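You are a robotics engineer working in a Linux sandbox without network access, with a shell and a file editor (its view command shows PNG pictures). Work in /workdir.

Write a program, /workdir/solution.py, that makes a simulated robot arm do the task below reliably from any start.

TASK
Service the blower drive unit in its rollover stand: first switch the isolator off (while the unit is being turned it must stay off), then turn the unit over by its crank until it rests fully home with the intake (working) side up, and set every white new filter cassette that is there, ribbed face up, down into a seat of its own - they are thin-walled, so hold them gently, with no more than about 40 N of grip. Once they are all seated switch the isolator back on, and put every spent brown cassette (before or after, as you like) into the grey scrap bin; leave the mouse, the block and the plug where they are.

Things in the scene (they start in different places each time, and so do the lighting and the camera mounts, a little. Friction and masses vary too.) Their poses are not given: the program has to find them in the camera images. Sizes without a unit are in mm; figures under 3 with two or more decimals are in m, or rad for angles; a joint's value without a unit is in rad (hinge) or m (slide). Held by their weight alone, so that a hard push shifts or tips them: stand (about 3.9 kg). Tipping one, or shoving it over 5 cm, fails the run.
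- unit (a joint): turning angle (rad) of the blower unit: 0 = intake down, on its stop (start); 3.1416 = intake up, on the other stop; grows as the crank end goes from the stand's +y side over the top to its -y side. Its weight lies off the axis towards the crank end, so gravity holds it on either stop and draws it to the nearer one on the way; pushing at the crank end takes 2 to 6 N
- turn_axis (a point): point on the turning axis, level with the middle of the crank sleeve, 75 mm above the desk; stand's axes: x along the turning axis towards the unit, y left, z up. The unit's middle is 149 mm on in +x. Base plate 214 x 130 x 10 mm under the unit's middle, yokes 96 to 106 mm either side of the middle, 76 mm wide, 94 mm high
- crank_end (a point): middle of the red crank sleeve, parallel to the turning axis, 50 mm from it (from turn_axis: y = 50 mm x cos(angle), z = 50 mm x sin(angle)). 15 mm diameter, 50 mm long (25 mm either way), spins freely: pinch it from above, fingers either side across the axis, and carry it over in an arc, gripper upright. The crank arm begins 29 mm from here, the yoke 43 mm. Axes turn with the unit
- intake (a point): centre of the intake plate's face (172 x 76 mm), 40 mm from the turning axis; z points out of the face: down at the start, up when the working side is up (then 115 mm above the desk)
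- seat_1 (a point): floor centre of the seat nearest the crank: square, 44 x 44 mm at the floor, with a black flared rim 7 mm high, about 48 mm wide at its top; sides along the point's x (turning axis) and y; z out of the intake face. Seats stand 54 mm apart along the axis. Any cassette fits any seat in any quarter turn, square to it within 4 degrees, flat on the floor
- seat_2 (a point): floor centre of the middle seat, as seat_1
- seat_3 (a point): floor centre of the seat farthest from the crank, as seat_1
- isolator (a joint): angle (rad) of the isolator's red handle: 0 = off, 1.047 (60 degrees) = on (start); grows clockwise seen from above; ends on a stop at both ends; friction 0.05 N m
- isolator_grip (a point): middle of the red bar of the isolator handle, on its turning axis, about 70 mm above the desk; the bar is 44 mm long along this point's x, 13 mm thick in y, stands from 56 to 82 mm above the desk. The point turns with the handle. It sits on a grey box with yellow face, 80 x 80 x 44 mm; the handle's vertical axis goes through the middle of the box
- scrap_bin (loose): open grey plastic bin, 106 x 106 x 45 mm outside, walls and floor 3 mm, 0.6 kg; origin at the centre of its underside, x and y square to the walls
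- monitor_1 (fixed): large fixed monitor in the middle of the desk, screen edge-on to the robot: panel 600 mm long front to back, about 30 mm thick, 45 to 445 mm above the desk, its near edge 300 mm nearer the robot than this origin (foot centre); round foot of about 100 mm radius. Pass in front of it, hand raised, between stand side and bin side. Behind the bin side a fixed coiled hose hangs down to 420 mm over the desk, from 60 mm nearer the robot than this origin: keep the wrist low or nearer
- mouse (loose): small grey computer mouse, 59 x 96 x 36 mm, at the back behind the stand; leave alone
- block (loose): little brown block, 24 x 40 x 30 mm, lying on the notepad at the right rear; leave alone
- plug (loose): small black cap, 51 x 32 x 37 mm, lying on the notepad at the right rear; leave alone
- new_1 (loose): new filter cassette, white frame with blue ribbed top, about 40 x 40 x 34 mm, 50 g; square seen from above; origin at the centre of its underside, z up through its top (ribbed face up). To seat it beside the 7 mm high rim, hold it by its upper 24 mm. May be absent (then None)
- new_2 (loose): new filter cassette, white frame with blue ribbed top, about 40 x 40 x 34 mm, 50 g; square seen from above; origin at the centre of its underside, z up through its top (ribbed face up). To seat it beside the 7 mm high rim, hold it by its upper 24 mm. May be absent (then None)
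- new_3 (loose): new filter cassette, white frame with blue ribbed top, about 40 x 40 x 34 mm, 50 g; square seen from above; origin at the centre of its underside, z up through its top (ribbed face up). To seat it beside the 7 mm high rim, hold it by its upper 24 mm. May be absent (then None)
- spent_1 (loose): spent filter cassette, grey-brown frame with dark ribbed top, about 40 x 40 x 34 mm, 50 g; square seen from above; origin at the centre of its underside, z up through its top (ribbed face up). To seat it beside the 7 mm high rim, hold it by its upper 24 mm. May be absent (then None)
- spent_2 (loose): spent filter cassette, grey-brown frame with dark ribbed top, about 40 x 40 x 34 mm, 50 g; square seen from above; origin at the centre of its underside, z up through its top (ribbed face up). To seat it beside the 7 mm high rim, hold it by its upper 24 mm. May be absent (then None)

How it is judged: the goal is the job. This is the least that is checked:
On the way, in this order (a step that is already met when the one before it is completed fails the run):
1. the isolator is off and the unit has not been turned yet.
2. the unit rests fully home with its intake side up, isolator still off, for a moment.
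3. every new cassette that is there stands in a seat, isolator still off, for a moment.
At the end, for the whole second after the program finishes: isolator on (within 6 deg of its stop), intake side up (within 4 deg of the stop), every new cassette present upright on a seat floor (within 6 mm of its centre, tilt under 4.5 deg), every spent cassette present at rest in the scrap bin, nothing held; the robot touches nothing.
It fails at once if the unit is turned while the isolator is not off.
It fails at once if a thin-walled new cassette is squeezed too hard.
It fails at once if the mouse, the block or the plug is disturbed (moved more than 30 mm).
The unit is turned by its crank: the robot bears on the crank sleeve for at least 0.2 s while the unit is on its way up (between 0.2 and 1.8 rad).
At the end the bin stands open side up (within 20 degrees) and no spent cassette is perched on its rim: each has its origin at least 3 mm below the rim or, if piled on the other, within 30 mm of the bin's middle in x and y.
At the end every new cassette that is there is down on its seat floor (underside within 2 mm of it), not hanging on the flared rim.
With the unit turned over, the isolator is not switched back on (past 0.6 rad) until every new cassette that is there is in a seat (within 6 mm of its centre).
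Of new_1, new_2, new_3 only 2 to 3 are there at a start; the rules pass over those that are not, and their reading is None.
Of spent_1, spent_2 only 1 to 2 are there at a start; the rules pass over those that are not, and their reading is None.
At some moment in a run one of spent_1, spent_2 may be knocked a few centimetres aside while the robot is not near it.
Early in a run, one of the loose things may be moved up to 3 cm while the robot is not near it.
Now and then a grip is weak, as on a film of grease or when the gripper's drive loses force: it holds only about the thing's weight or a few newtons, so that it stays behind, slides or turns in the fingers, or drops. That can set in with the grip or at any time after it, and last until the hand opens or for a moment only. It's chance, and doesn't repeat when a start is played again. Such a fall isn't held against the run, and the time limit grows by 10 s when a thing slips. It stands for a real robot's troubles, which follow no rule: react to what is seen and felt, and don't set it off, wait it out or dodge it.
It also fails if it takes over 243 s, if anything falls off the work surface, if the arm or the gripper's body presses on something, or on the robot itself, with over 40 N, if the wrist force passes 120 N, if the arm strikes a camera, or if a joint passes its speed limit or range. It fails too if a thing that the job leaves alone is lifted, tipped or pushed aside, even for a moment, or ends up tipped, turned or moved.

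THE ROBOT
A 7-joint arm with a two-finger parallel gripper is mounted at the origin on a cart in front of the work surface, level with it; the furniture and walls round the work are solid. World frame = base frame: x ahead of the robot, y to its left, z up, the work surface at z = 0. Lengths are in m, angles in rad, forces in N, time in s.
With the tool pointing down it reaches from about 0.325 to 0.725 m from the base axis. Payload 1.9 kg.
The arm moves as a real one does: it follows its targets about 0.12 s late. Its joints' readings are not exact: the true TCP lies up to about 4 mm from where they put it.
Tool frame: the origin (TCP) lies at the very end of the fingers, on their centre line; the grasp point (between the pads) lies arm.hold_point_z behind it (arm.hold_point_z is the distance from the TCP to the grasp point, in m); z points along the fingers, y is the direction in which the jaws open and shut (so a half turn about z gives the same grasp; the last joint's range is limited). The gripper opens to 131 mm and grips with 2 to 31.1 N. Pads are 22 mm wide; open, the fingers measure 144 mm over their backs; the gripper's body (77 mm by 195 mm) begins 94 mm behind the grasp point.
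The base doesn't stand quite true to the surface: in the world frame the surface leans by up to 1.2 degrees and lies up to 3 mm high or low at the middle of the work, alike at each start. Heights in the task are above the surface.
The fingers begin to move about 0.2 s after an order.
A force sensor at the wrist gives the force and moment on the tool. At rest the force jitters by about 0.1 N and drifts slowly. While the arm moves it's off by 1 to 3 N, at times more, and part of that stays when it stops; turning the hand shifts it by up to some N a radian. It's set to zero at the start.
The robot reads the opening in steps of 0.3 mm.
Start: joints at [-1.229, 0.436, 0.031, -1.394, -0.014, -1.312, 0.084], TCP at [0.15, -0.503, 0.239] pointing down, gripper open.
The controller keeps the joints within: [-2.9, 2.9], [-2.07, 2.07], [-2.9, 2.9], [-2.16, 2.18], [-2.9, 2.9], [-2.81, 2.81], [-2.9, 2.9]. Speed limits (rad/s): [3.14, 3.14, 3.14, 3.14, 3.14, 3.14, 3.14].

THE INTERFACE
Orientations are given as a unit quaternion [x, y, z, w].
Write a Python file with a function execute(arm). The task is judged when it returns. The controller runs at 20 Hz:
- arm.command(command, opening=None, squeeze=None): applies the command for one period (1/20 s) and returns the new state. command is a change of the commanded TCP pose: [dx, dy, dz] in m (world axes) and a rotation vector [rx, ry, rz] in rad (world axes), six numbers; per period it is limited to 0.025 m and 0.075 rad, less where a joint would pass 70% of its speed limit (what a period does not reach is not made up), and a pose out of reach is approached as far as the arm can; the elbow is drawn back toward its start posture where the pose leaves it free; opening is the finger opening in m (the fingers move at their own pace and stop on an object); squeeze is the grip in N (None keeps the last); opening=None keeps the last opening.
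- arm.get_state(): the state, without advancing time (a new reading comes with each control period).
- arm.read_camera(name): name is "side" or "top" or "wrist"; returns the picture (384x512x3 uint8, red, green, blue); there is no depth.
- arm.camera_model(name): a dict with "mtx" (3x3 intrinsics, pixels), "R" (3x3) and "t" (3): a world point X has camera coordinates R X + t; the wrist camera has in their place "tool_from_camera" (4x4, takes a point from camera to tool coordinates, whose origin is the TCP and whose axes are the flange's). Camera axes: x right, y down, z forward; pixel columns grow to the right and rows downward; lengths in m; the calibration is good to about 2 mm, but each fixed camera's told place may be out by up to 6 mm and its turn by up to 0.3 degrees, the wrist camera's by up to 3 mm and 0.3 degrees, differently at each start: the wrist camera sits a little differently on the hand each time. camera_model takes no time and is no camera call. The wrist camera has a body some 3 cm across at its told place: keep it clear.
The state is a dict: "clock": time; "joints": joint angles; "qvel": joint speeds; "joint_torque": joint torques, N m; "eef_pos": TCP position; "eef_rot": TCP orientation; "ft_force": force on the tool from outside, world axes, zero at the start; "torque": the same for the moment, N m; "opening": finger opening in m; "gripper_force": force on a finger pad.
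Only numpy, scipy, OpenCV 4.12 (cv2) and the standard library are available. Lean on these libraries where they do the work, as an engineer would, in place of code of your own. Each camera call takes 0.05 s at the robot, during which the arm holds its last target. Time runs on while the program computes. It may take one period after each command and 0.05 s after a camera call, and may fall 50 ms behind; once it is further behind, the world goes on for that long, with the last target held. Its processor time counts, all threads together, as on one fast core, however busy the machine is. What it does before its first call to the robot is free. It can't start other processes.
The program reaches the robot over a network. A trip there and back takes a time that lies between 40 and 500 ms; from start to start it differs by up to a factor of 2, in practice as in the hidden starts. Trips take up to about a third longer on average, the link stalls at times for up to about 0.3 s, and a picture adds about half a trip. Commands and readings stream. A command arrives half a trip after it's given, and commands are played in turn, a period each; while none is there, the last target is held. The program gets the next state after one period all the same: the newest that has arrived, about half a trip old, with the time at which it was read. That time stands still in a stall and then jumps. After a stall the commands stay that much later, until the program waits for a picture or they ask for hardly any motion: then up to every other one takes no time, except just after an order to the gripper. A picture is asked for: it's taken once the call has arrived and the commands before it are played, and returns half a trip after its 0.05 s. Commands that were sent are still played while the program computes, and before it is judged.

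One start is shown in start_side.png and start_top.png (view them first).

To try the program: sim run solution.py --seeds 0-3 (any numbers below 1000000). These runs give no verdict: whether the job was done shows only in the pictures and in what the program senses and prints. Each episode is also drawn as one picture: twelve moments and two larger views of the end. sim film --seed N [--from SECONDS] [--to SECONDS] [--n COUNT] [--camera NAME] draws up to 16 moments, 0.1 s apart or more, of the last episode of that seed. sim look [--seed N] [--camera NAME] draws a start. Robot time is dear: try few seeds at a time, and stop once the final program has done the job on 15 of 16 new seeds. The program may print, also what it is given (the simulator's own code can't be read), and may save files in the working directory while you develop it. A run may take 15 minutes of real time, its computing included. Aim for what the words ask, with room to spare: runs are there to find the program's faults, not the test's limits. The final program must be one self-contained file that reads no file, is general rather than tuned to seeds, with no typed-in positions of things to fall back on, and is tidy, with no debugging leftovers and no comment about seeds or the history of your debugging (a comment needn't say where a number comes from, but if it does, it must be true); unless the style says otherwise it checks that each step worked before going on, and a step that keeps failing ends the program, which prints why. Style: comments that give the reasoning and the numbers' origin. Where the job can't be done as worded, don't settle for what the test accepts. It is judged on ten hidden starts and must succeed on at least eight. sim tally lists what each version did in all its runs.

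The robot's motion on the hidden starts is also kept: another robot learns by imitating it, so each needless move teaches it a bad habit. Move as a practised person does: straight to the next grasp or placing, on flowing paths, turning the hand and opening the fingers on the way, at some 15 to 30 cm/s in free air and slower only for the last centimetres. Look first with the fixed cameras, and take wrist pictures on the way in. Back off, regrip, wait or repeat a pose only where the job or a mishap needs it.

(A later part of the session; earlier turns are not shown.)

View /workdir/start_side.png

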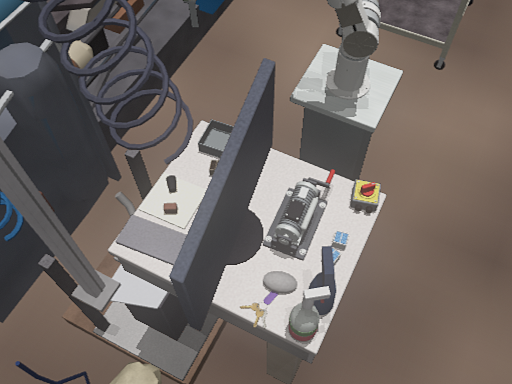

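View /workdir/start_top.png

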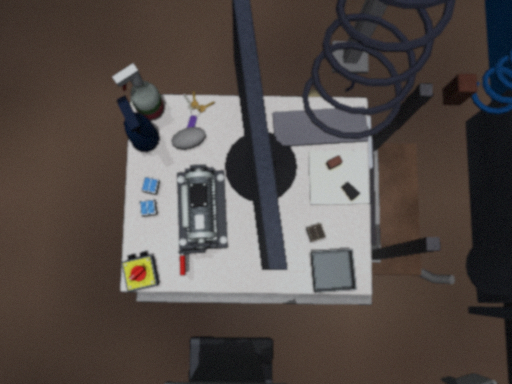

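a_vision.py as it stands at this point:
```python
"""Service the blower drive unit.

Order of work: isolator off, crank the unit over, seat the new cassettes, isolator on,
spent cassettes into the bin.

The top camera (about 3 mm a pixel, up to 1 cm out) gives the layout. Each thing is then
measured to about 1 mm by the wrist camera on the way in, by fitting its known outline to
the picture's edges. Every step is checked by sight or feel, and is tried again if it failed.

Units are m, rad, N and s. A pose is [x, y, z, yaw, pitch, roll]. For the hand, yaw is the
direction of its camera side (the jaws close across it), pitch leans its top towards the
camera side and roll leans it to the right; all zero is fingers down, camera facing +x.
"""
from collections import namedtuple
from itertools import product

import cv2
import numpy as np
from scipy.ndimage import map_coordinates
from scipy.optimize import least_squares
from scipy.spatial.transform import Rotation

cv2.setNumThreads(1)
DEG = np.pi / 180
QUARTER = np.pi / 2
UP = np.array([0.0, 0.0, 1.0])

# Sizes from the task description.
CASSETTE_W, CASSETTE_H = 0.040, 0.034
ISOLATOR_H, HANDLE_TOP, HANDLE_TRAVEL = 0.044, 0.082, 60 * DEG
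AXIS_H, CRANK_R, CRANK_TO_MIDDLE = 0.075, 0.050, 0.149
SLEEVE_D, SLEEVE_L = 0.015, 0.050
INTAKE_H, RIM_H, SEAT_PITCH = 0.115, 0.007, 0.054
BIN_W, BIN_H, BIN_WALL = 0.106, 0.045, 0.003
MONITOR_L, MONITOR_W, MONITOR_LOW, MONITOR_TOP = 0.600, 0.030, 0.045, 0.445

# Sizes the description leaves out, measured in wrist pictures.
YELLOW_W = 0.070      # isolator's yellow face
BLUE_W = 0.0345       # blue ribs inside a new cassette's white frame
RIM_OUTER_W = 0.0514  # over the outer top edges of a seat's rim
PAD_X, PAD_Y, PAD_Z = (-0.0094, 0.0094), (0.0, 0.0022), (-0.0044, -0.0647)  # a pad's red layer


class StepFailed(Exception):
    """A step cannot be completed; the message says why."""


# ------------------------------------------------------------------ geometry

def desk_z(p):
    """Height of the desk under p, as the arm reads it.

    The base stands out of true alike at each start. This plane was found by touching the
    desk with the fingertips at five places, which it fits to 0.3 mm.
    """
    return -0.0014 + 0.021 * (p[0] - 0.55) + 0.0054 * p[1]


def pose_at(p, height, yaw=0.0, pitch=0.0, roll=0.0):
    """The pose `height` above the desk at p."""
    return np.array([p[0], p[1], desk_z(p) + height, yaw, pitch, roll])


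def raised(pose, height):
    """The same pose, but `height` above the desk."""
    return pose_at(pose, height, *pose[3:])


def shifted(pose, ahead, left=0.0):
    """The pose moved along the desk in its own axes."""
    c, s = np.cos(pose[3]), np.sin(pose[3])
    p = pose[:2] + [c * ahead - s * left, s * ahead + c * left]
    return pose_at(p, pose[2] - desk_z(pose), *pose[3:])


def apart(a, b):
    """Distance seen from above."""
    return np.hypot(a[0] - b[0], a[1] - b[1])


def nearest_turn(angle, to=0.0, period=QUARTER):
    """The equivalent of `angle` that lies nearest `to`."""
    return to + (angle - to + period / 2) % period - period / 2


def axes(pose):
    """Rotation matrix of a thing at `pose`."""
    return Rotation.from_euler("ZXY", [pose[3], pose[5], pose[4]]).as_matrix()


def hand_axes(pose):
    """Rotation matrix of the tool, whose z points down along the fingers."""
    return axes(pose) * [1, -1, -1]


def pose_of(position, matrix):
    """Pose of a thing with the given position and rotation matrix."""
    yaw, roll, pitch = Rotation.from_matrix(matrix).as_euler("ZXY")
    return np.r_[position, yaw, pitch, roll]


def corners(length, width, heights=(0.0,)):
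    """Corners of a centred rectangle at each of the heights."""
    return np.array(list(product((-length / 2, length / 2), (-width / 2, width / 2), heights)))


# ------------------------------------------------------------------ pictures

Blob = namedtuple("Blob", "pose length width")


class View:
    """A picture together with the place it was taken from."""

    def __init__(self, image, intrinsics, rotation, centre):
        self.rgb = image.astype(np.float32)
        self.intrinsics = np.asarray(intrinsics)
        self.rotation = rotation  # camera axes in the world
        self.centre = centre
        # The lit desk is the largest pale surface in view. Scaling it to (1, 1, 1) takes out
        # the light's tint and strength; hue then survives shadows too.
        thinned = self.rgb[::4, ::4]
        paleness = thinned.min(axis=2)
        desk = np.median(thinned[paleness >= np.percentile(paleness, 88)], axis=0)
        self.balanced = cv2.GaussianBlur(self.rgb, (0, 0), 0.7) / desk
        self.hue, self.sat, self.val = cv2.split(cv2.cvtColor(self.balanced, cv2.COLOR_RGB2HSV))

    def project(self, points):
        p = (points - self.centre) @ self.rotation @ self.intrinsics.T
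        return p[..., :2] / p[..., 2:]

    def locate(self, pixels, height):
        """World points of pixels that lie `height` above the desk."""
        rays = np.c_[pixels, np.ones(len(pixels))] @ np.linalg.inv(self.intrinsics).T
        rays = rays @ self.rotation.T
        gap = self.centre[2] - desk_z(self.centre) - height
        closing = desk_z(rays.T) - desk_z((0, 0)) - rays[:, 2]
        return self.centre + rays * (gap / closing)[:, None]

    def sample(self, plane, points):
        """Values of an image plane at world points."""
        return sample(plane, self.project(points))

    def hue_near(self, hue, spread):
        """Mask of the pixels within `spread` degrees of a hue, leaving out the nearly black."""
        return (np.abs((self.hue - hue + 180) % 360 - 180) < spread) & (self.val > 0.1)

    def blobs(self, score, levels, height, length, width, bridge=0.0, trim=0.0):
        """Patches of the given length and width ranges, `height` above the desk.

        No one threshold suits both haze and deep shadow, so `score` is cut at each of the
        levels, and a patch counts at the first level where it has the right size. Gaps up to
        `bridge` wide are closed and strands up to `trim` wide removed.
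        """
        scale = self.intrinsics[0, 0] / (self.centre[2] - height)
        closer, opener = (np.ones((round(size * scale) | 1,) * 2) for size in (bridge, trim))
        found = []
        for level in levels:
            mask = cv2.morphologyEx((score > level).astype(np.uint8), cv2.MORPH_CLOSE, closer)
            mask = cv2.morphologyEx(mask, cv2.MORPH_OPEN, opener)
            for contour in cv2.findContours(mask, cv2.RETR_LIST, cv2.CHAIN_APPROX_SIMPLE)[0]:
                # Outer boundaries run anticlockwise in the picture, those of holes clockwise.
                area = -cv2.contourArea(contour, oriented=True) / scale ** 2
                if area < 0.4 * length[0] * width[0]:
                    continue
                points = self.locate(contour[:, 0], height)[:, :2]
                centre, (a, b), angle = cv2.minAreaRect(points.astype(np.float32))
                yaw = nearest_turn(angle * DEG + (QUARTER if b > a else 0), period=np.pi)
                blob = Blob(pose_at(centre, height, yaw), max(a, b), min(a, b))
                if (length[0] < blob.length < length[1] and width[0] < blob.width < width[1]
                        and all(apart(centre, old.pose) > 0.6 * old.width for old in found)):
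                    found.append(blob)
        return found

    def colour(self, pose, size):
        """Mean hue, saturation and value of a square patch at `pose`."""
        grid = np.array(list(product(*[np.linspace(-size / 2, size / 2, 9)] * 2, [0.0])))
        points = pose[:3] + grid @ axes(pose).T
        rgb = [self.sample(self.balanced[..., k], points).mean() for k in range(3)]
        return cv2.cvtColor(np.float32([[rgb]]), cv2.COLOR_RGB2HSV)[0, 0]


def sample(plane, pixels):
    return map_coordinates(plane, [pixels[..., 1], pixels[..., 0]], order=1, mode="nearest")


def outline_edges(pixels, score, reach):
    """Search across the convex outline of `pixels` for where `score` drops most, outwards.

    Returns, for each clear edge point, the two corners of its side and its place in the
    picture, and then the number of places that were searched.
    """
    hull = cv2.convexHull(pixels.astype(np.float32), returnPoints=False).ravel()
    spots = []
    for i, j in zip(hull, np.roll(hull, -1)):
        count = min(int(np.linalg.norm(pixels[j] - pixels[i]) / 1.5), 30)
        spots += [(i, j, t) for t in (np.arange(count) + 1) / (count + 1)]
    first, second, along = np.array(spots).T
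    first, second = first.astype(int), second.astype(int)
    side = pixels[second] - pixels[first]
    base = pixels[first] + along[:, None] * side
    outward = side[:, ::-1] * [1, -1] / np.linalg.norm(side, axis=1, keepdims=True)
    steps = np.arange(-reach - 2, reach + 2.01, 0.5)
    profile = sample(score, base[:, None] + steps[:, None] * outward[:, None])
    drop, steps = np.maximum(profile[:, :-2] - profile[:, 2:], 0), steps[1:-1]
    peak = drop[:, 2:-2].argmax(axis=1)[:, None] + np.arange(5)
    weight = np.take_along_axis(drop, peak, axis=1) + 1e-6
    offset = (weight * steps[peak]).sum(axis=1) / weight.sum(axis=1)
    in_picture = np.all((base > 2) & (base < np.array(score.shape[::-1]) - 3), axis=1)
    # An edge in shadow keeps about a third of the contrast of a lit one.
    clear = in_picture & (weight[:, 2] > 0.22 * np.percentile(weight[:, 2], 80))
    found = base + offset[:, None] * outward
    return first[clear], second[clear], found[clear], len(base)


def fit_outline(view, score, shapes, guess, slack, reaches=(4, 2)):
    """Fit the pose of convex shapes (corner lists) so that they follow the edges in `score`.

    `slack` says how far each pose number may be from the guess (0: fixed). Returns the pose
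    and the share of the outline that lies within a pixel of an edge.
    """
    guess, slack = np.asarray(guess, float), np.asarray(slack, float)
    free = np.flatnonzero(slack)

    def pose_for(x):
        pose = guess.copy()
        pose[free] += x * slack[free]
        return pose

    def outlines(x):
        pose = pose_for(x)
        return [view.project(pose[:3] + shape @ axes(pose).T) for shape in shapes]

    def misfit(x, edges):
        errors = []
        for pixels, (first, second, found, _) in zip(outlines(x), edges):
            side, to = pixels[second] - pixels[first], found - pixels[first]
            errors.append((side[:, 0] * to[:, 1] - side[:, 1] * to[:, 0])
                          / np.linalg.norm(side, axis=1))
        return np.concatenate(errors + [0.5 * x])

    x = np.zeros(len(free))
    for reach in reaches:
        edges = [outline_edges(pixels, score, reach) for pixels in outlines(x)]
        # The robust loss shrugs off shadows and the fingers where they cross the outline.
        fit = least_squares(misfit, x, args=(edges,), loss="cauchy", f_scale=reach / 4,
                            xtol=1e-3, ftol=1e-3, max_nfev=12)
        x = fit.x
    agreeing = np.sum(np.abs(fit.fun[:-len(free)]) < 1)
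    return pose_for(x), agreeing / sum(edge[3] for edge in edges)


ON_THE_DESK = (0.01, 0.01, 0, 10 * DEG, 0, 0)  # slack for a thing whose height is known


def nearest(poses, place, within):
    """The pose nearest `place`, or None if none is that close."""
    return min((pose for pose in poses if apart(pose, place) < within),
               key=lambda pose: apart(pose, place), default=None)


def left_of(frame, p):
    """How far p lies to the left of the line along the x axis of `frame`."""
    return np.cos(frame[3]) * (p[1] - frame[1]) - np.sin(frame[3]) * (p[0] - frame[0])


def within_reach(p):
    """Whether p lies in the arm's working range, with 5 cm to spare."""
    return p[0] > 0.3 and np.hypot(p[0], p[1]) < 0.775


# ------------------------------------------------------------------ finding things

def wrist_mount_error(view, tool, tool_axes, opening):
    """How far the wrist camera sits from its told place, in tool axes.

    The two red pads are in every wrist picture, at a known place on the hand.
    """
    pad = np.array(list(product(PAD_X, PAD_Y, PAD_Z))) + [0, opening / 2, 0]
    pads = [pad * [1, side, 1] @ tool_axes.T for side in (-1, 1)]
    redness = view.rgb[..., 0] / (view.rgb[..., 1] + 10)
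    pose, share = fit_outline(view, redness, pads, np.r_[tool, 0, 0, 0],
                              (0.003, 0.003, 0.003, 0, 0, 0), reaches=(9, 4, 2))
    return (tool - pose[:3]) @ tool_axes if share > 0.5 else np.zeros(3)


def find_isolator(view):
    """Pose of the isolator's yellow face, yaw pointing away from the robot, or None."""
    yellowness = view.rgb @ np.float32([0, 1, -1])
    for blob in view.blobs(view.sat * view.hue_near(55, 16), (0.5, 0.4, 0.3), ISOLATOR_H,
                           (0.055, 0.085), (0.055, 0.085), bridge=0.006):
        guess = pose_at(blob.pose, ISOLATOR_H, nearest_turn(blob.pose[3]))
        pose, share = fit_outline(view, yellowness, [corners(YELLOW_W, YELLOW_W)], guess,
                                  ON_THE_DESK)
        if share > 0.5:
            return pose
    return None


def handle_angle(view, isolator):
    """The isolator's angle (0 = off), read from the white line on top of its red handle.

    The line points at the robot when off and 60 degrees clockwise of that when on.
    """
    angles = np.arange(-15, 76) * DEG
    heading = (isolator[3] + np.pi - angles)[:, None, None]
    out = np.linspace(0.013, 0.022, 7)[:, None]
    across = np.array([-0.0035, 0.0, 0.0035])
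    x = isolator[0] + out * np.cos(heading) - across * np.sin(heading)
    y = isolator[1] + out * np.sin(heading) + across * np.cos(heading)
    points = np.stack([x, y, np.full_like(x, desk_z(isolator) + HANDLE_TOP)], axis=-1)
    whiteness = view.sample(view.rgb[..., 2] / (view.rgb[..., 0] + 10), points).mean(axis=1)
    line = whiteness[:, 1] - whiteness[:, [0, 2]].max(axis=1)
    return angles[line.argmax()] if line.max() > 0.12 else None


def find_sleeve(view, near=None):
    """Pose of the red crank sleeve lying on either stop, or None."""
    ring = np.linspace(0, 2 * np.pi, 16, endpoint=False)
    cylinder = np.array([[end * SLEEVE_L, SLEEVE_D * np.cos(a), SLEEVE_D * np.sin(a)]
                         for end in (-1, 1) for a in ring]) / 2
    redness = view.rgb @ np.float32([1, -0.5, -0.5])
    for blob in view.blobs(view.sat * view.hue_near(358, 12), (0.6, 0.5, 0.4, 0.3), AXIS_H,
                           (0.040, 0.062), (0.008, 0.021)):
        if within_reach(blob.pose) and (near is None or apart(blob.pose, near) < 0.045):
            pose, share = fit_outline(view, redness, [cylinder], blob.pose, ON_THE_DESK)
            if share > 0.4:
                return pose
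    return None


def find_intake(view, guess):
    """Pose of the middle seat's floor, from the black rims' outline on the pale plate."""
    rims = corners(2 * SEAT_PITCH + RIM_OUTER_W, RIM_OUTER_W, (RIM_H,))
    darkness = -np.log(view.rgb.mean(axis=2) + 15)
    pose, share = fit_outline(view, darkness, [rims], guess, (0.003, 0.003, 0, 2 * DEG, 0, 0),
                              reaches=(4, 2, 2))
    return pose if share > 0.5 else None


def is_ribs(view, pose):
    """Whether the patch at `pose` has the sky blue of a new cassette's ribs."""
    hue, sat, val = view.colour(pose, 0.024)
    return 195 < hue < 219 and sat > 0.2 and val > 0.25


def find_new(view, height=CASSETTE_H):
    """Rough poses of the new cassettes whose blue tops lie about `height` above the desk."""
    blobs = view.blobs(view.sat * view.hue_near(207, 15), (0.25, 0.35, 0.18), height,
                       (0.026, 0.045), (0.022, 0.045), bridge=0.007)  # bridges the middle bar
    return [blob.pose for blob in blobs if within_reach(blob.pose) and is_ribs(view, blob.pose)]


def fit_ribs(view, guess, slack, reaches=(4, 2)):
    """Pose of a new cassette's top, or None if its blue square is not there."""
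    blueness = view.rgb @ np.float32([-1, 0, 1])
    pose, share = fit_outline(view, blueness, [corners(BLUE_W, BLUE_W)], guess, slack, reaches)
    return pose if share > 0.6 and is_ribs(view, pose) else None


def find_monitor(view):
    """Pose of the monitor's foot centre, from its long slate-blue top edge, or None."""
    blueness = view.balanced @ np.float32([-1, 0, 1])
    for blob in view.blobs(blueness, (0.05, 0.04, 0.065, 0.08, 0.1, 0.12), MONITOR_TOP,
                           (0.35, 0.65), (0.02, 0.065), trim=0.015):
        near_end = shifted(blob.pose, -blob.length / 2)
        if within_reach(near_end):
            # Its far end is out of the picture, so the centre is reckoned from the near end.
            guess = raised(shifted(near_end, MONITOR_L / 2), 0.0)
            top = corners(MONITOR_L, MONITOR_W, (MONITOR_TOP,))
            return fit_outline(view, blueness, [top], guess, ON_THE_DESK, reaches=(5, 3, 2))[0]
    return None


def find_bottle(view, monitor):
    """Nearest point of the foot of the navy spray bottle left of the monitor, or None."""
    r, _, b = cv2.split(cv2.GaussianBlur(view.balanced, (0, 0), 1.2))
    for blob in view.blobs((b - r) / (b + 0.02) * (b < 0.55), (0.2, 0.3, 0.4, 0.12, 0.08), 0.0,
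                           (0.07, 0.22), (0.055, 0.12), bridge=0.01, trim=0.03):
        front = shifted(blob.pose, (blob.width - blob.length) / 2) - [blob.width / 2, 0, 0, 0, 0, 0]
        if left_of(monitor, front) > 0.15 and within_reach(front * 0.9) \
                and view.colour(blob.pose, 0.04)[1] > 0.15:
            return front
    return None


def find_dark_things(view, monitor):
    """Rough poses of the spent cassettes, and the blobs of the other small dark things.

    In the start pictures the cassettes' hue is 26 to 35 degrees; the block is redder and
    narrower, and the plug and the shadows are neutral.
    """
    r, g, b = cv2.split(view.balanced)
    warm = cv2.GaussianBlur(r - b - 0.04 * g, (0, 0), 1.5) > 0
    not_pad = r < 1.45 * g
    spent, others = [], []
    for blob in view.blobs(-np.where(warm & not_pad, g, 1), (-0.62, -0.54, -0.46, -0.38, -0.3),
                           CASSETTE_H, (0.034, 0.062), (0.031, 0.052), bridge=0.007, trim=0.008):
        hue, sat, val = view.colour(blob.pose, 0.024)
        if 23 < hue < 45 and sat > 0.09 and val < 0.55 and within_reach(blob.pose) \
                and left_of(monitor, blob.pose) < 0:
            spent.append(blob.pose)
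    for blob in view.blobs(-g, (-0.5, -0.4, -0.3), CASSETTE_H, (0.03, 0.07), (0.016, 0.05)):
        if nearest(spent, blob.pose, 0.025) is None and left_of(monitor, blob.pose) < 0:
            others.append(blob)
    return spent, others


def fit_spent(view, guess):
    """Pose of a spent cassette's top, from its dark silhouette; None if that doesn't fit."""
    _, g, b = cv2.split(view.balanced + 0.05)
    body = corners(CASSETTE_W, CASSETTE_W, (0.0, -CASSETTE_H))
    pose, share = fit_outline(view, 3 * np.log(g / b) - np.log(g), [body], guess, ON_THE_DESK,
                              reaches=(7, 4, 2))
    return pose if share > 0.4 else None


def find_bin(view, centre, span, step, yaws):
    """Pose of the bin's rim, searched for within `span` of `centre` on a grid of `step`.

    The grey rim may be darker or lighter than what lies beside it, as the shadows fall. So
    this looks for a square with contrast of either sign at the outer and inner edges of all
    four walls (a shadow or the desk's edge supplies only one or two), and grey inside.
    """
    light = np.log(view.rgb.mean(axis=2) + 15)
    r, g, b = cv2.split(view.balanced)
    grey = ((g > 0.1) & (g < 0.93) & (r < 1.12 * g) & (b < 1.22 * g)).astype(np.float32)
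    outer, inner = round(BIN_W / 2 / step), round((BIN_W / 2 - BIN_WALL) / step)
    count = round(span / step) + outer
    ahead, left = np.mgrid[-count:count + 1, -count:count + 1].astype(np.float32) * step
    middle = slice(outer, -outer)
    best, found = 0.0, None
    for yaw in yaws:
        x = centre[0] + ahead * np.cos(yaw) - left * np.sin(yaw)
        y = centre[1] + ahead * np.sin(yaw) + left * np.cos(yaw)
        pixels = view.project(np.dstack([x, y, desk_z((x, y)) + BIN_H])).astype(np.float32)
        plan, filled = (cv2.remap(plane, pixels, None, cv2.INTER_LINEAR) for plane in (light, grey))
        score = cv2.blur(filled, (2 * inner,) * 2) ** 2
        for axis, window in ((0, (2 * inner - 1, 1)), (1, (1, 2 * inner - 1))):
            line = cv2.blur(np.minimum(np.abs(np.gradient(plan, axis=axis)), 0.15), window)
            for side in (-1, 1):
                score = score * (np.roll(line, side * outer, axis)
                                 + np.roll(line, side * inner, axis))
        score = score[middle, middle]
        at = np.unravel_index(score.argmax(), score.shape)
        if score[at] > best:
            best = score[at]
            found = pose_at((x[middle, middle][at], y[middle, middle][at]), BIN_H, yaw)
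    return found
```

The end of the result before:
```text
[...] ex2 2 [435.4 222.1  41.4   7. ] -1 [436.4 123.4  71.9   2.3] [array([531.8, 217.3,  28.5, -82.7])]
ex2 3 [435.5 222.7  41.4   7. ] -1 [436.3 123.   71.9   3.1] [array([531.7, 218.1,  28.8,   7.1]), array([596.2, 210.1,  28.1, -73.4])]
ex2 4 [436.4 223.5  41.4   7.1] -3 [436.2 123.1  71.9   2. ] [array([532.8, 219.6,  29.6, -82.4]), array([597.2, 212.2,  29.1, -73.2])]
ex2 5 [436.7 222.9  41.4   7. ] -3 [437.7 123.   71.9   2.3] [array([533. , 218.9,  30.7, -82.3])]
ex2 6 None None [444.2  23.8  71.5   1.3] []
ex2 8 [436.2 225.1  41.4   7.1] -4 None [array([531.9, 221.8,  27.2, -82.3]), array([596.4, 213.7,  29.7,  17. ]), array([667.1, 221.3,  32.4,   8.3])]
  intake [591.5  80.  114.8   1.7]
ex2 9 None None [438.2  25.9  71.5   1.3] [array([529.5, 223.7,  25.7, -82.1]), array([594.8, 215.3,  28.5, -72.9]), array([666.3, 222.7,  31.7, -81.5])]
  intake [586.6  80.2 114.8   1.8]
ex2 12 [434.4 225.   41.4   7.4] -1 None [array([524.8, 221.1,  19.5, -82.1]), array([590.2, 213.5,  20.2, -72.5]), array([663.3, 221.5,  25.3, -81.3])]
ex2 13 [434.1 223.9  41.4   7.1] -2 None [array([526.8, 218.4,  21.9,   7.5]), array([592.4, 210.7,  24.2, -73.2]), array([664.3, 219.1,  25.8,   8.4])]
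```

```bash
cd /workdir; python3 - <<'E'
s=open('a_vision.py').read()
i=s.index('def fit_spent'); j=s.index('def find_bin')
s=s[:i]+'''def fit_spent(view, guess):
    """Pose of a spent cassette's top, or None if its outline doesn't fit.

    Its frame can be as bright as a shadow on the desk, so the edges are those of its colour.
    """
    r, g, b = cv2.split(view.balanced)
    brownness = np.minimum(r - b, 2.2 * (g - b))
    pose, share = fit_outline(view, brownness, [corners(CASSETTE_W, CASSETTE_W)], guess,
                              ON_THE_DESK, reaches=(7, 4, 2))
    return pose if share > 0.4 else None


'''+s[j:]
s=s.replace("BLUE_W = 0.0345 ","BLUE_W = 0.034  ")
open('a_vision.py','w').write(s)
E
cat > b_robot.py <<'E'


# ------------------------------------------------------------------ motion

PERIOD = 0.05
SPEED, ACCEL = 0.28, 0.9  # in free air
CREEP = 0.06              # for the last centimetres
# Turning counts as travel at this radius, so SPEED means 1.3 rad/s (the limit is 1.5).
METRIC = np.array([1, 1, 1, 0.22, 0.22, 0.22])
BUMP_FORCE = 25.0         # well above the sensor's 3 N error, well below the 40 N allowed


class Bumped(StepFailed):
    """The hand met something it should not have."""


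def round_corners(waypoints, radius):
    """A dense path along the waypoints, each corner replaced by a parabola."""
    path = [waypoints[0]]
    t = np.linspace(0, 1, 30)[:, None]
    for before, corner, after in zip(waypoints, waypoints[1:], waypoints[2:]):
        start, end = (corner + (other - corner)
                      * min(0.5, radius / (np.linalg.norm((other - corner) * METRIC) + 1e-9))
                      for other in (before, after))
        path.extend((1 - t) ** 2 * start + 2 * t * (1 - t) * corner + t ** 2 * end)
    return np.array(path + [waypoints[-1]])


def timed(path, speed, slow_for):
    """One pose per period along a path, within the speed and acceleration limits."""
    run = np.r_[0, np.cumsum(np.linalg.norm(np.diff(path * METRIC, axis=0), axis=1))]
    if run[-1] < 1e-4:
        return path[-1:]
    s = np.linspace(0, run[-1], max(int(run[-1] / 0.002), 8))
    points = np.column_stack([np.interp(s, run, column) for column in path.T])
    bend = np.linalg.norm(np.gradient(np.gradient(points * METRIC, s, axis=0), s, axis=0), axis=1)
    cap = np.minimum(speed ** 2, 1.5 * ACCEL / (bend + 1e-9))  # on the speed squared
    cap[s > s[-1] - slow_for] = min(speed, CREEP) ** 2
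    cap[[0, -1]] = 0
    gain = 2 * ACCEL * s
    v = np.sqrt(np.maximum(0, np.minimum(np.minimum.accumulate(cap - gain) + gain,
                                         np.minimum.accumulate((cap + gain)[::-1])[::-1] - gain)))
    clock = np.r_[0, np.cumsum(2 * np.diff(s) / (v[1:] + v[:-1]))]
    ticks = np.linspace(0, clock[-1], int(clock[-1] / PERIOD) + 2)
    # Averaging over neighbouring periods takes the steps out of the acceleration.
    along = np.convolve(np.pad(np.interp(ticks, clock, s), 2, "edge"), [0.25, 0.5, 0.25], "valid")
    return np.column_stack([np.interp(along[1:], s, column) for column in points.T])


class Robot:
    """The arm, moved along smooth paths in poses of six numbers."""

    def __init__(self, arm):
        self.arm = arm
        self.state = arm.get_state()
        self.target = self.pose
        self.mount_error = np.zeros(3)
        view = self.wrist_view()
        self.mount_error = wrist_mount_error(view, self.pose[:3], hand_axes(self.pose),
                                             self.opening)

    @property
    def pose(self):
        tool = Rotation.from_quat(self.state["eef_rot"]).as_matrix()
        return pose_of(self.state["eef_pos"], tool * [1, -1, -1])

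    @property
    def opening(self):
        return self.state["opening"]

    @property
    def force(self):
        return np.array(self.state["ft_force"])

    def step(self, pose, **gripper):
        turn = Rotation.from_matrix(axes(pose) @ axes(self.target).T).as_rotvec()
        self.state = self.arm.command(np.r_[pose[:3] - self.target[:3], turn], **gripper)
        self.target = np.array(pose)

    def hold(self, periods, **gripper):
        for _ in range(periods):
            self.step(self.target, **gripper)

    def move(self, *waypoints, speed=SPEED, radius=0.04, slow_for=0.0, opening=None, until=None):
        """Flow through the waypoints. Returns False if `until()` cut the move short."""
        poses = timed(round_corners([self.target, *waypoints], radius), speed, slow_for)
        before = self.force
        for k, pose in enumerate(poses):
            self.step(pose, opening=opening)
            if np.linalg.norm(self.force) > max(BUMP_FORCE, np.linalg.norm(before) + 10):
                # The reading is about four periods old: go back past where it was taken.
                self.move_blindly(poses[max(k - 8, 0)])
                raise Bumped(f"the hand bumped into something near {np.round(pose[:3], 3)}")
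            if until is not None and until():
                self.move_blindly(poses[min(k + 2, len(poses) - 1)])
                return False
        return True

    def move_blindly(self, pose):
        for between in timed(np.array([self.target, pose]), SPEED, 0.0):
            self.step(between)

    def settle(self):
        """Wait until the readings, which lag the commands, show the arm at its target."""
        for _ in range(20):
            clock, position = self.state["clock"], self.pose[:3]
            self.hold(1)
            still = self.state["clock"] > clock and np.linalg.norm(self.pose[:3] - position) < 2e-4
            if still and np.linalg.norm((self.pose - self.target) * METRIC) < 0.004:
                return

    def close(self, squeeze, width):
        """Close the jaws. Returns whether they now press on something `width` (a range) wide."""
        for _ in range(24):
            self.hold(1, opening=0.0, squeeze=squeeze)
            if self.state["gripper_force"] > 0.7 * squeeze or self.opening < 0.7 * width[0]:
                break
        return width[0] < self.opening < width[1]

    def open(self, opening):
        """Open the jaws, and wait until they have let go."""
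        free = min(self.opening + 0.004, opening - 0.001)
        for _ in range(24):
            self.hold(1, opening=opening)
            if self.opening > free:
                break

    def top_view(self):
        image = self.arm.read_camera("top")
        self.state = self.arm.get_state()
        model = self.arm.camera_model("top")
        rotation = np.array(model["R"]).T
        return View(image, model["mtx"], rotation, -rotation @ model["t"])

    def wrist_view(self):
        image = self.arm.read_camera("wrist")
        self.state = self.arm.get_state()
        model = self.arm.camera_model("wrist")
        mount, tool = np.array(model["tool_from_camera"]), hand_axes(self.pose)
        return View(image, model["mtx"], tool @ mount[:3, :3],
                    self.pose[:3] + tool @ (mount[:3, 3] + self.mount_error))

    def look(self):
        """A wrist picture at the end of a move in free air."""
        self.hold(2)  # the arm runs 0.12 s behind its target
        view = self.wrist_view()
        # Commands are increments, so an offset in the controller's target (there is one of
        # 5 mm at the start) would stay. At rest the reading shows where the target really is.
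        if np.linalg.norm((self.pose - self.target) * METRIC) > 0.0015:
            self.hold(2)
            self.target = self.pose
        return view


# ------------------------------------------------------------------ clearance

# `pose` is the centre of the box, `half` its half sizes including the margin wanted round it.
Box = namedtuple("Box", "pose half")


def box(place, length, width, low, high, margin):
    return Box(pose_at(place, (low + high) / 2, place[3]),
               np.array([length, width, high - low]) / 2 + margin)


def hand_points(opening):
    """Points over the hand's surface, in tool axes.

    The finger slides begin 105 mm behind the TCP as described. The long housing begins
    120 mm behind it (found by touching the isolator with it) and is 40 mm wide there.
    """
    inner = opening / 2
    half = [(x * (0.011 + 0.03 * z), inner + y * (0.0065 + 0.04 * z), -z)
            for x, y, z in product((-1, 0, 1), (0, 1), np.linspace(0, 0.105, 8))]
    half += product((-0.014, 0.014), inner + np.linspace(0, 0.055, 5), (-0.105,))
    half += product((-0.022, 0, 0.022), np.linspace(0, 0.0975, 8), (-0.120, -0.150, -0.185))
    half += product((0.055, 0.071, 0.086), (0.015,), (-0.162, -0.192))  # camera
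    half = np.array(half)
    return np.vstack([half, half * [1, -1, 1]])


def wrist_spheres(hand):
    """Centres and radii of spheres round the wrist and forearm; None if out of reach.

    The lengths come from fitting the arm's joint readings to its TCP readings. The wrist's
    motor sticks out 0.11 m on the left, which is what comes close to the monitor.
    """
    shoulder, upper, fore = np.array([0, 0, 0.282]), 0.426, 0.353
    wrist = hand[:3] + axes(hand)[:, 2] * 0.339
    span = np.linalg.norm(wrist - shoulder)
    if not 0.385 < span < 0.755:
        return None
    line = (wrist - shoulder) / span
    normal = UP - line * line[2]
    along = (upper ** 2 - fore ** 2 + span ** 2) / (2 * span)
    elbow = shoulder + along * line + np.sqrt(upper ** 2 - along ** 2) * normal / np.linalg.norm(normal)
    left = np.cross(axes(hand)[:, 2], wrist - elbow)
    left /= np.linalg.norm(left)
    centres = [wrist + k * left for k in (0, 0.04, 0.075)]
    centres += [wrist + 0.047 * left + k * (elbow - wrist) for k in np.linspace(0.15, 0.75, 7)]
    return np.array(centres), np.array([0.045] * 3 + [0.035] * 7)


def clearance(hand, opening, obstacles):
    """Least distance from the hand and wrist to the obstacles (negative: too close)."""
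    arm = wrist_spheres(hand)
    if arm is None:
        return -1.0
    surface = hand[:3] + hand_points(opening) @ hand_axes(hand).T
    points, radii = np.vstack([surface, arm[0]]), np.r_[np.zeros(len(surface)), arm[1]]
    places, halves = (np.array(column)[:, None] for column in zip(*obstacles))
    x, y, z = np.moveaxis(points - places[..., :3], -1, 0)
    c, s = np.cos(places[..., 3]), np.sin(places[..., 3])
    outside = np.abs(np.stack([c * x + s * y, c * y - s * x, z], axis=-1)) - halves
    distance = np.linalg.norm(np.maximum(outside, 0), axis=-1) + np.minimum(outside.max(axis=-1), 0)
    return (distance - radii).min()


def roomiest(options, obstacles, lift):
    """The first (hand, opening) that is clear on its way up to `lift`, else the least tight."""
    best, best_room = None, -np.inf
    for hand, opening in options:
        room = np.inf
        for height in np.linspace(hand[2] - desk_z(hand), lift, 4):
            room = min(room, clearance(raised(hand, height), opening, obstacles))
            if room < best_room:
                break
        if room >= 0:
            return hand, opening
        if room > best_room:
            best, best_room = (hand, opening), room
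    if best_room < -0.012:
        raise StepFailed("there is no room for the hand")
    return best


GRIP_DEPTH = 0.018  # of the fingertips below a cassette's top: within its upper 24 mm


def cassette_grasps(top, wanted_yaw, roll_cost):
    """Grasps across a cassette, the plainest first.

    Pitch turns about the closing direction, so the pads stay flat on the cassette; roll
    doesn't, and is charged `roll_cost` times as much.
    """
    ranked = []
    for quarter, pitch, roll, opening in product(
            (-1, 0, 1), np.array([0, -5, 5, -10, 10, -15, 15, -20, 20, -27]) * DEG,
            np.array([0, -6, 6, -12, 12]) * DEG, (0.062, 0.051)):
        yaw = nearest_turn(top[3]) + quarter * QUARTER
        hand = np.r_[top[:3] - (GRIP_DEPTH - 0.008) * UP, yaw, pitch, roll]
        hand[:3] += 0.008 * hand_axes(hand)[:, 2]  # the middle of the pinch is 8 mm up the pads
        cost = 0.2 * abs(yaw - wanted_yaw) + abs(pitch) + roll_cost * abs(roll) - 8 * opening
        ranked.append((cost, hand, opening))
    return [entry[1:] for entry in sorted(ranked, key=lambda entry: entry[0])]
E
cat > c_job.py <<'E'


# ------------------------------------------------------------------ the job

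TRIES = 4
CASSETTE_GRIP = 20.0            # half of what a new cassette stands, 40 times its weight
CASSETTE_SPAN = (0.030, 0.050)  # openings that mean a cassette is held; 34 mm if on its side
HOVER = 0.075                   # TCP height for the picture before a pick from the desk
BAR_OPENING = 0.040             # for the isolator's bar and the crank sleeve
BAR_SPAN = (0.010, 0.021)


def seen(thing, what):
    if thing is None:
        raise StepFailed(f"cannot see {what}")
    return thing


class Job:
    """What is known about the scene, and the steps of the job."""

    def __init__(self, arm):
        self.robot = Robot(arm)
        view = self.robot.top_view()
        self.monitor = seen(find_monitor(view), "the monitor")
        self.isolator = seen(find_isolator(view), "the isolator")
        self.sleeve = seen(find_sleeve(view), "the crank")
        self.bottle = find_bottle(view, self.monitor)
        self.new = find_new(view)
        self.new_count = len(self.new)
        self.intake = raised(shifted(self.sleeve, CRANK_TO_MIDDLE, -CRANK_R), INTAKE_H)
        self.seated = set()  # seat numbers: -1 nearest the crank, 0, 1 farthest
        self.spent, self.keepsakes, self.bin = [], [], None

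    def say(self, text):
        print(f"{self.robot.state['clock']:5.1f} s  {text}")

    def seat(self, number):
        return shifted(self.intake, number * SEAT_PITCH)

    def obstacles(self, other_than=None):
        """Everything the hand must keep clear of, but for the cassette at `other_than`."""
        hose = pose_at((self.monitor[0] + 0.09, self.monitor[1] - 0.25), 0.0)
        things = [
            # The monitor is known from the top camera only, hence its wide margin.
            box(self.monitor, MONITOR_L, MONITOR_W, MONITOR_LOW, MONITOR_TOP, 0.018),
            box(hose, 0.3, 0.4, 0.42, 1.0, 0.01),
            box(self.isolator, 0.080, 0.080, 0, ISOLATOR_H, 0.003),
            box(shifted(self.isolator, 0.046), 0.016, 0.050, 0, 0.035, 0.002),  # cable glands
            box(self.isolator, 0.050, 0.030, 0, HANDLE_TOP, 0.004),
            box(self.intake, 0.214, 0.130, 0, 0.012, 0.002),
            box(self.intake, 0.214, 0.076, 0, 0.094, 0.003),
            box(self.intake, 0.172, 0.076, 0, INTAKE_H, 0.003),
            box(self.intake, 0.160, RIM_OUTER_W, 0, INTAKE_H + RIM_H, 0.003)]
        things += [box(self.seat(n), CASSETTE_W, CASSETTE_W, 0, INTAKE_H + CASSETTE_H, 0.005)
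                   for n in self.seated]
        things += [box(top, CASSETTE_W, CASSETTE_W, 0, CASSETTE_H, 0.003)
                   for top in self.new + self.spent
                   if other_than is None or apart(top, other_than) > 0.025]
        things += [box(blob.pose, blob.length, blob.width, 0, 0.040, 0.012)
                   for blob in self.keepsakes]
        if self.bottle is not None:
            # Triangulated in wrist pictures: 0.26 m tall, its head 25 mm out over the foot
            # as the top camera places that.
            things.append(box(shifted(self.bottle, 0.045), 0.140, 0.110, 0, 0.26, 0.010))
        if self.bin is not None:
            things += [box(shifted(self.bin + [0, 0, 0, k * QUARTER, 0, 0], (BIN_W - BIN_WALL) / 2),
                           BIN_WALL, BIN_W, 0, BIN_H, 0.004) for k in range(4)]
        return things

    def past_monitor(self, goal):
        """Waypoints round the monitor's near edge, from the hand's side to that of `goal`.

        The hand reaches up to 0.10 m from the TCP, whichever way it is turned. So near the
        base, the elbow stays within its range only with the hand raised to 0.25 m.
        """
        start, edge = self.robot.target, shifted(self.monitor, -MONITOR_L / 2)
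        way = np.sign(goal[1] - start[1])
        return [pose_at((edge[0] - 0.125, edge[1] + way * side), 0.25,
                        *(start[3:] + share * (goal[3:] - start[3:])))
                for side, share in ((-0.10, 0.35), (0.10, 0.65))]

    def rise(self, height):
        """The waypoint straight above the hand, at least `height` above the desk."""
        hand = self.robot.target
        return raised(hand, max(height, hand[2] - desk_z(hand)))

    def attempt(self, what, step):
        """Run `step` until it gets through, letting go and drawing back after each mishap."""
        for left in reversed(range(TRIES)):
            try:
                return step()
            except StepFailed as trouble:
                self.say(f"{what}: {trouble}")
                self.robot.open(self.robot.opening + 0.012 if self.robot.opening < 0.05
                                else self.robot.opening)
                if not left:
                    self.robot.move(self.rise(0.17))
                    raise StepFailed(f"{what} failed {TRIES} times, last because {trouble}")

    # -------------------------------------------------------------- isolator

    def over_handle(self, angle, height):
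        return pose_at(self.isolator, height, self.isolator[3] - angle)

    def read_isolator(self, view):
        self.isolator = seen(find_isolator(view), "the isolator")
        return seen(handle_angle(view, self.isolator), "the line on the isolator's handle")

    def turn_handle(self, start, goal, way_in=()):
        """Pinch the bar at angle `start` and turn it onto its stop at `goal`."""
        robot = self.robot
        robot.move(*way_in, self.over_handle(start, 0.062), slow_for=0.015, opening=BAR_OPENING)
        if not robot.close(15.0, BAR_SPAN):
            raise StepFailed("the fingers missed the bar")
        before = robot.state["torque"][2]
        # Three degrees past the stop the pads give a little, and the stop is felt as about
        # 0.3 N m against the handle's friction of 0.05.
        way = 1 if goal else -1
        robot.move(self.over_handle(goal + way * 3.5 * DEG, 0.062), slow_for=0.02)
        robot.settle()
        felt = way * (robot.state["torque"][2] - before)
        robot.open(BAR_OPENING)
        angle = handle_angle(robot.wrist_view(), self.isolator)
        self.say(f"handle: stop felt {felt:.2f} N m, seen at "
                 + ("no angle" if angle is None else f"{angle / DEG:.0f} deg"))
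        # The line reads to about 4 degrees; if the stop was felt too, less certainty will do.
        tolerance = (10 if felt > 0.12 else 3) * DEG
        if not (felt > 0.12 if angle is None else way * (goal - angle) < tolerance):
            raise StepFailed("the handle is not on its stop")

    def switch_off(self):
        hover = self.over_handle(HANDLE_TRAVEL, 0.12)
        self.robot.move(*self.past_monitor(hover), hover, radius=0.12, opening=BAR_OPENING)
        self.attempt("switching off", lambda: self.switch_by_sight(0.0))

    def switch_by_sight(self, goal):
        self.robot.move(self.rise(0.12), opening=BAR_OPENING)
        angle = self.read_isolator(self.robot.look())
        # On a stop the box tells the angle better than the line does.
        stop = min((0.0, HANDLE_TRAVEL), key=lambda end: abs(end - angle))
        self.turn_handle(stop if abs(stop - angle) < 8 * DEG else angle, goal)

    def switch_on(self):
        try:
            # The box is fixed and the handle is where it was left, so no picture is needed.
            self.turn_handle(0.0, HANDLE_TRAVEL, [self.rise(0.17), self.over_handle(0.0, 0.17)])
        except StepFailed as trouble:
            self.say(f"switching on: {trouble}")
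            self.robot.open(BAR_OPENING)
            self.attempt("switching on", lambda: self.switch_by_sight(HANDLE_TRAVEL))

    # -------------------------------------------------------------- crank

    def on_crank(self, angle, roll=0.0):
        """Hand pose that has the sleeve 15 mm up between the pads at a crank angle."""
        hand = shifted(self.sleeve, 0.0, CRANK_R * (np.cos(angle) - 1))
        hand[2] += CRANK_R * np.sin(angle)
        hand[5] = roll
        hand[:3] += 0.015 * hand_axes(hand)[:, 2]
        return hand

    def turn_unit(self):
        robot = self.robot
        robot.move(self.rise(0.11), pose_at(self.sleeve, 0.11, self.sleeve[3]), opening=BAR_OPENING)
        view = robot.look()
        sleeve = find_sleeve(view, self.sleeve)
        if sleeve is not None:
            self.sleeve = sleeve
            self.crank_over()
        self.inspect_intake()

    def crank_over(self):
        robot = self.robot
        # At the far stop the hand's housing comes near the monitor. The sleeve spins freely,
        # so the hand can lean away by as little as it takes.
        leaning = [(self.on_crank(np.pi, -lean * DEG), BAR_OPENING) for lean in range(0, 21, 2)]
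        roll = roomiest(leaning, self.obstacles()[:1], 0.14)[0][5]
        robot.move(self.on_crank(0.0), slow_for=0.015)
        if not robot.close(20.0, BAR_SPAN):
            raise StepFailed("the fingers missed the crank")
        arc = [self.on_crank(share * np.pi, share * roll) for share in np.linspace(0, 1, 25)[1:]]
        if not robot.move(*arc, speed=0.12, slow_for=0.012,
                          until=lambda: robot.opening < BAR_SPAN[0]):
            # Gravity takes the unit to one stop or the other; the next picture shows which.
            raise StepFailed("the crank slipped out of the fingers")
        robot.open(BAR_OPENING)

    def inspect_intake(self):
        """From above the seats, check that the unit is home and measure where they are."""
        guess = raised(shifted(self.sleeve, CRANK_TO_MIDDLE, -CRANK_R), INTAKE_H)
        # With the TCP 45 mm short of the middle seat, the camera sees all three between the fingers.
        self.robot.move(self.rise(0.15), raised(shifted(guess, -0.045), 0.17), opening=0.075)
        view = self.robot.look()
        self.intake = seen(find_intake(view, guess), "the intake side lying face up")
        self.say(f"intake {np.round((self.intake - guess)[:4] * [1e3, 1e3, 1e3, 1 / DEG], 1)} from guess")
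        return view

    # -------------------------------------------------------------- cassettes

    def holding(self):
        return CASSETTE_SPAN[0] < self.robot.opening < CASSETTE_SPAN[1]

    def pick(self, top, measure, way_in, wanted_yaw, roll_cost, lift):
        """Go to the cassette seen at `top`, measure it on the way in and grip it."""
        robot = self.robot

        def plan(cassette, yaw):
            return roomiest(cassette_grasps(cassette, yaw, roll_cost), self.obstacles(top), lift)

        hand, opening = plan(top, wanted_yaw)
        hover = raised(hand, max(HOVER, hand[2] - desk_z(hand) + 0.04))
        robot.move(*way_in(hand), hover, radius=0.06, opening=opening)
        exact = seen(measure(robot.look()), "the cassette")
        top = exact
        hand, opening = plan(exact, hand[3])
        self.say(f"grasp {np.round(hand * [1e3, 1e3, 1e3, 1 / DEG, 1 / DEG, 1 / DEG], 1)} {opening}")
        # If it has been moved, get above it before going down round it.
        above = [raised(hand, hand[2] - desk_z(hand) + 0.04)] \
            if np.linalg.norm((hand - hover)[[0, 1, 3, 4, 5]] * METRIC[1:]) > 0.012 else []
        robot.move(*above, hand, radius=0.015, slow_for=0.015, opening=opening)
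        if not robot.close(CASSETTE_GRIP, CASSETTE_SPAN):
            raise StepFailed("the fingers did not close on the cassette")
        return exact

    def carry(self, *waypoints):
        if not self.robot.move(*waypoints, radius=0.05, until=lambda: not self.holding()):
            raise StepFailed("the cassette slipped out of the fingers")

    def set_down(self, hand):
        """Lower the held cassette to `hand` and on until it is felt to stand.

        Returns how far above `hand` that was. The arm gives about 1 mm for 5 N, so the last
        millimetres are slow enough for the late force reading to stop it below 10 N.
        """
        robot = self.robot
        free = robot.force[2]

        def pressed(by):
            return robot.force[2] - free > by

        # While the arm moves the sensor is out by up to 3 N.
        if robot.move(hand + np.r_[0.0005 * UP, 0, 0, 0], slow_for=0.014, until=lambda: pressed(7)):
            for _ in range(14):
                if pressed(2.5):
                    break
                robot.step(robot.target - np.r_[0.0003 * UP, 0, 0, 0])
        self.say(f"down: {robot.force[2] - free:.1f} N at {1e3 * (robot.pose[2] - hand[2]):.1f} mm, side {np.round(robot.force[:2], 1)}")
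        return robot.pose[2] - hand[2]

    def seat_next(self):
        """Seat one new cassette. Farthest first: the hand's housing then never has to pass
        low over a cassette that is already seated."""
        robot = self.robot
        if not self.new:
            raise StepFailed("a new cassette is missing")
        top = max(self.new, key=lambda pose: pose[0])
        free = sorted({-1, 0, 1} - self.seated)
        number = min(free[len(self.new) - 1:] or free, key=lambda n: apart(self.seat(n), top))
        seat = self.seat(number)
        over_seats = INTAKE_H + CASSETTE_H + 0.015  # for the fingertips
        lift = INTAKE_H + (CASSETTE_H if self.seated else RIM_H) + CASSETTE_H - GRIP_DEPTH + 0.014

        def measure(view):
            rough = nearest(find_new(view), top, 0.045)
            return None if rough is None else fit_ribs(view, rough, ON_THE_DESK)

        exact = self.pick(top, measure, lambda hand: [self.rise(over_seats), raised(hand, over_seats)],
                          seat[3], 5, lift)
        self.new = [pose for pose in self.new if pose is not top]

        # The jaws close across the row of seats, where no neighbour is in their way.
        grasp = robot.target
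        in_hand = (exact - grasp)[:3] @ axes(grasp)
        place = np.r_[seat[:3] + CASSETTE_H * UP, seat[3], grasp[4:]]
        place[:3] -= axes(place) @ in_hand
        self.carry(self.rise(lift), raised(place, lift))

        # Seeing cassette and seat with the same camera cancels what is left of its error.
        view = robot.look()
        hand = robot.pose
        expected = np.r_[hand[:3] + axes(hand) @ in_hand, hand[3], 0, 0]
        held = fit_ribs(view, expected, (0.004, 0.002, 0.002, 2 * DEG, 3 * DEG, 1 * DEG), (7, 4, 2))
        held = seen(held, "the cassette in the fingers")
        self.say(f"held {np.round((held - expected) * [1e3, 1e3, 1e3, 1 / DEG, 1 / DEG, 1 / DEG], 1)} open {robot.opening:.4f}")
        bottom = held[:3] - CASSETTE_H * UP
        place[:2] = hand[:2] + seat[:2] - bottom[:2]
        short = self.set_down(place)
        robot.open(0.062)
        standing = fit_ribs(robot.wrist_view(), raised(seat, INTAKE_H + CASSETTE_H),
                            (0.004, 0.004, 0.004, 4 * DEG, 4 * DEG, 4 * DEG))
        standing = seen(standing, "the cassette in its seat")
        self.say(f"seat {number}: {np.round((standing - raised(seat, INTAKE_H + CASSETTE_H)) * [1e3, 1e3, 1e3, 1 / DEG, 1 / DEG, 1 / DEG], 1)}")
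        self.seated.add(number)

    def survey_bin_side(self):
        view = self.robot.top_view()
        self.spent, self.keepsakes = find_dark_things(view, self.monitor)
        self.bin = seen(find_bin(view, shifted(self.monitor, -0.2, -0.24), 0.15, 0.003,
                                 np.arange(-40, 50, 5) * DEG), "the bin")

    def bin_next(self):
        robot = self.robot
        top = min(self.spent, key=lambda pose: apart(pose, robot.target))
        lift = BIN_H + CASSETTE_H - GRIP_DEPTH + 0.02

        def way_in(hand):
            if left_of(self.monitor, robot.target) > 0:
                return [self.rise(0.11), *self.past_monitor(hand), raised(hand, 0.12)]
            return [self.rise(lift), raised(hand, lift)]

        def measure(view):
            rough = nearest(find_dark_things(view, self.monitor)[0], top, 0.07)
            return fit_spent(view, top if rough is None else rough)

        self.pick(top, measure, way_in, nearest_turn(self.bin[3], robot.target[3]), 1.5, lift)
        self.spent = [pose for pose in self.spent if pose is not top]
        grasp = robot.target
        side = 0.024 * (1 if self.spent else -1 if self.binned else 0)

        def place():
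            frame = np.r_[self.bin[:3], nearest_turn(self.bin[3], grasp[3]), grasp[4:]]
            if self.binned:
                return frame
            return raised(shifted(frame, side), grasp[2] - desk_z(grasp) + BIN_WALL)

        self.carry(self.rise(lift), raised(place(), lift))
        old = self.bin
        self.bin = find_bin(robot.look(), self.bin, 0.02, 0.001, self.bin[3] + np.arange(-6, 7, 2) * DEG)
        self.say(f"bin moved {np.round((self.bin - old)[:4] * [1e3, 1e3, 1e3, 1 / DEG], 1)}")
        robot.move(raised(place(), lift - 0.01))
        self.set_down(place())
        robot.open(0.052)

    def run(self):
        self.switch_off()
        self.attempt("turning the unit", self.turn_unit)
        while len(self.seated) < self.new_count:
            self.attempt("seating", self.seat_next)
        self.switch_on()
        self.survey_bin_side()
        self.binned = []
        while self.spent:
            self.attempt("binning", self.bin_next)
        self.robot.move(self.rise(0.12))
        self.say("done")


def execute(arm):
    try:
        Job(arm).run()
    except StepFailed as trouble:
        print(f"Stopped: {trouble}")
E
cat > z_dbg.py <<'E'


_execute = execute
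def execute(arm):
    import pickle, time, traceback
    class W:
        hold_point_z = arm.hold_point_z
        log, pics = [], []
        def command(s, c, **k):
            st = arm.command(c, **k); s.log.append((np.array(c), k, st)); return st
        def get_state(s): return arm.get_state()
        def camera_model(s, n): return arm.camera_model(n)
        def read_camera(s, n):
            im = arm.read_camera(n); s.pics.append((n, arm.camera_model(n), im, arm.get_state())); return im
    w = W()
    try: _execute(w)
    except Exception: print(traceback.format_exc())
    f = 'r/%d.pkl' % (int(w.pics[1][2].astype(np.int64)[::7, ::7].sum() // 1) % 1000000)
    pickle.dump((w.log, w.pics), open(f, 'wb')); print('saved', f)
E
mkdir -p r; cat > mk.sh <<'E'
cat a_vision.py b_robot.py c_job.py > solution.py; cat solution.py z_dbg.py > dbg.py
E
sh mk.sh; sim run dbg.py --seeds 0-1
```

```text
seed 0: ran (53.5 s, 0.06 s of it while the program computed)
  peaks (forces smoothed over 0.04 s; joint_speed as a share of its limit): {'wrist_N': 11.03, 'joint_speed': 0.37}
  printed:
      7.6 s  handle: stop felt 0.52 N m, seen at -9 deg
     13.6 s  intake [-1.7 -0.5  0.  -0.7] from guess
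     15.2 s  grasp [666.  220.4  18.2   8.3  -5.    0. ] 0.062
     18.2 s  held [-2.2 -0.1 -2.7  0.  -0.7  0.5] open 0.0399
     19.1 s  down: 2.5 N at 0.3 mm, side [-1.6 -0.4]
     19.7 s  seat 1: [ 1.5 -0.2 -2.3  0.2 -0.7  0.3]
     21.3 s  grasp [595.2 212.   16.7  16.5   0.    0. ] 0.062
     24.5 s  held [-2.  -0.1 -2.3  0.4 -0.6  0.6] open 0.0399
     25.6 s  down: 2.8 N at 0.3 mm, side [-1.7 -0.5]
     26.3 s  seat 0: [ 1.3 -0.6 -2.  -0.1 -0.4  0.7]
     28.2 s  grasp [532.  218.9  15.4   7.3   0.    0. ] 0.062
     31.6 s  held [-0.7 -0.  -1.5  0.2 -0.6  0.3] open 0.0399
     32.8 s  down: 2.8 N at -0.6 mm, side [ 1.1 -0.2]
     33.5 s  seat -1: [ 1.2 -0.3 -2.2  0.2 -0.2  0.3]
     38.3 s  handle: stop felt 0.42 N m, seen at 55 deg
     42.3 s  grasp [ 561.7 -223.9   13.9 -117.    15.     0. ] 0.062
     43.8 s  binning: the fingers did not close on the cassette
     45.4 s  grasp [ 561.4 -224.8   13.9 -119.6   15.     0. ] 0.062
     46.8 s  binning: the fingers did not close on the cassette
     48.5 s  binning: cannot see the cassette
     49.1 s  grasp [ 560.5 -222.7   13.9  -95.    15.     0. ] 0.062
     50.6 s  binning: the fingers did not close on the cassette
    Stopped: binning failed 4 times, last because the fingers did not close on the cassette
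    saved r/954314.pkl
seed 1: ran (50.44 s, 0.31 s of it while the program computed)
  peaks (forces smoothed over 0.04 s; joint_speed as a share of its limit): {'wrist_N': 50.42, 'joint_speed': 0.39}
  printed:
      7.5 s  handle: stop felt 0.52 N m, seen at -9 deg
     13.3 s  intake [-2.2  0.3  0.  -0.4] from guess
     15.0 s  grasp [665.9 212.5  18.3 -12.8 -10.    0. ] 0.062
     18.0 s  held [-0.4  0.3 -0.9  0.3 -2.7  0.7] open 0.0399
     18.9 s  down: 3.3 N at -0.4 mm, side [3.2 1.1]
     19.3 s  seat 1: [ 2.7 -0.4 -1.6 -0.  -1.2  0.5]
     21.1 s  grasp [523.9 223.1  15.3  -6.2   0.    0. ] 0.062
     24.1 s  held [-0.6 -0.1 -0.2  0.5 -0.8 -0.2] open 0.0399
     25.2 s  down: 4.0 N at -1.4 mm, side [3.6 1.3]
     25.7 s  seat -1: [ 2.5  0.1 -1.4 -0.1 -1.3  0.5]
     30.4 s  handle: stop felt 0.46 N m, seen at 57 deg
     34.4 s  binning: cannot see the cassette
     35.1 s  binning: cannot see the cassette
     35.8 s  grasp [ 564.2 -217.3   14.1  -99.9   15.     0. ] 0.062
     38.5 s  bin moved [ 10.4 -19.    0.1   0. ]
     40.4 s  down: 3.5 N at -0.7 mm, side [-0.8  0.1]
     43.2 s  grasp [ 540.9 -292.5   12.8   -6.7    0.     0. ] 0.062
     44.5 s  binning: the hand bumped into something near [ 0.541 -0.293  0.014]
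     45.5 s  binning: cannot see the cassette
     46.3 s  binning: cannot see the cassette
     47.0 s  grasp [ 539.2 -295.5   12.8  -15.3    0.     0. ] 0.062
     48.2 s  binning: the hand bumped into something near [ 0.539 -0.295  0.014]
    Stopped: binning failed 4 times, last because the hand bumped into something near [ 0.539 -0.295  0.014]
    saved r/927810.pkl
seed 0 drawn, picture: /workdir/pics/film_17_0.png
seed 1 drawn, picture: /workdir/pics/film_17_1.png
2 run
```

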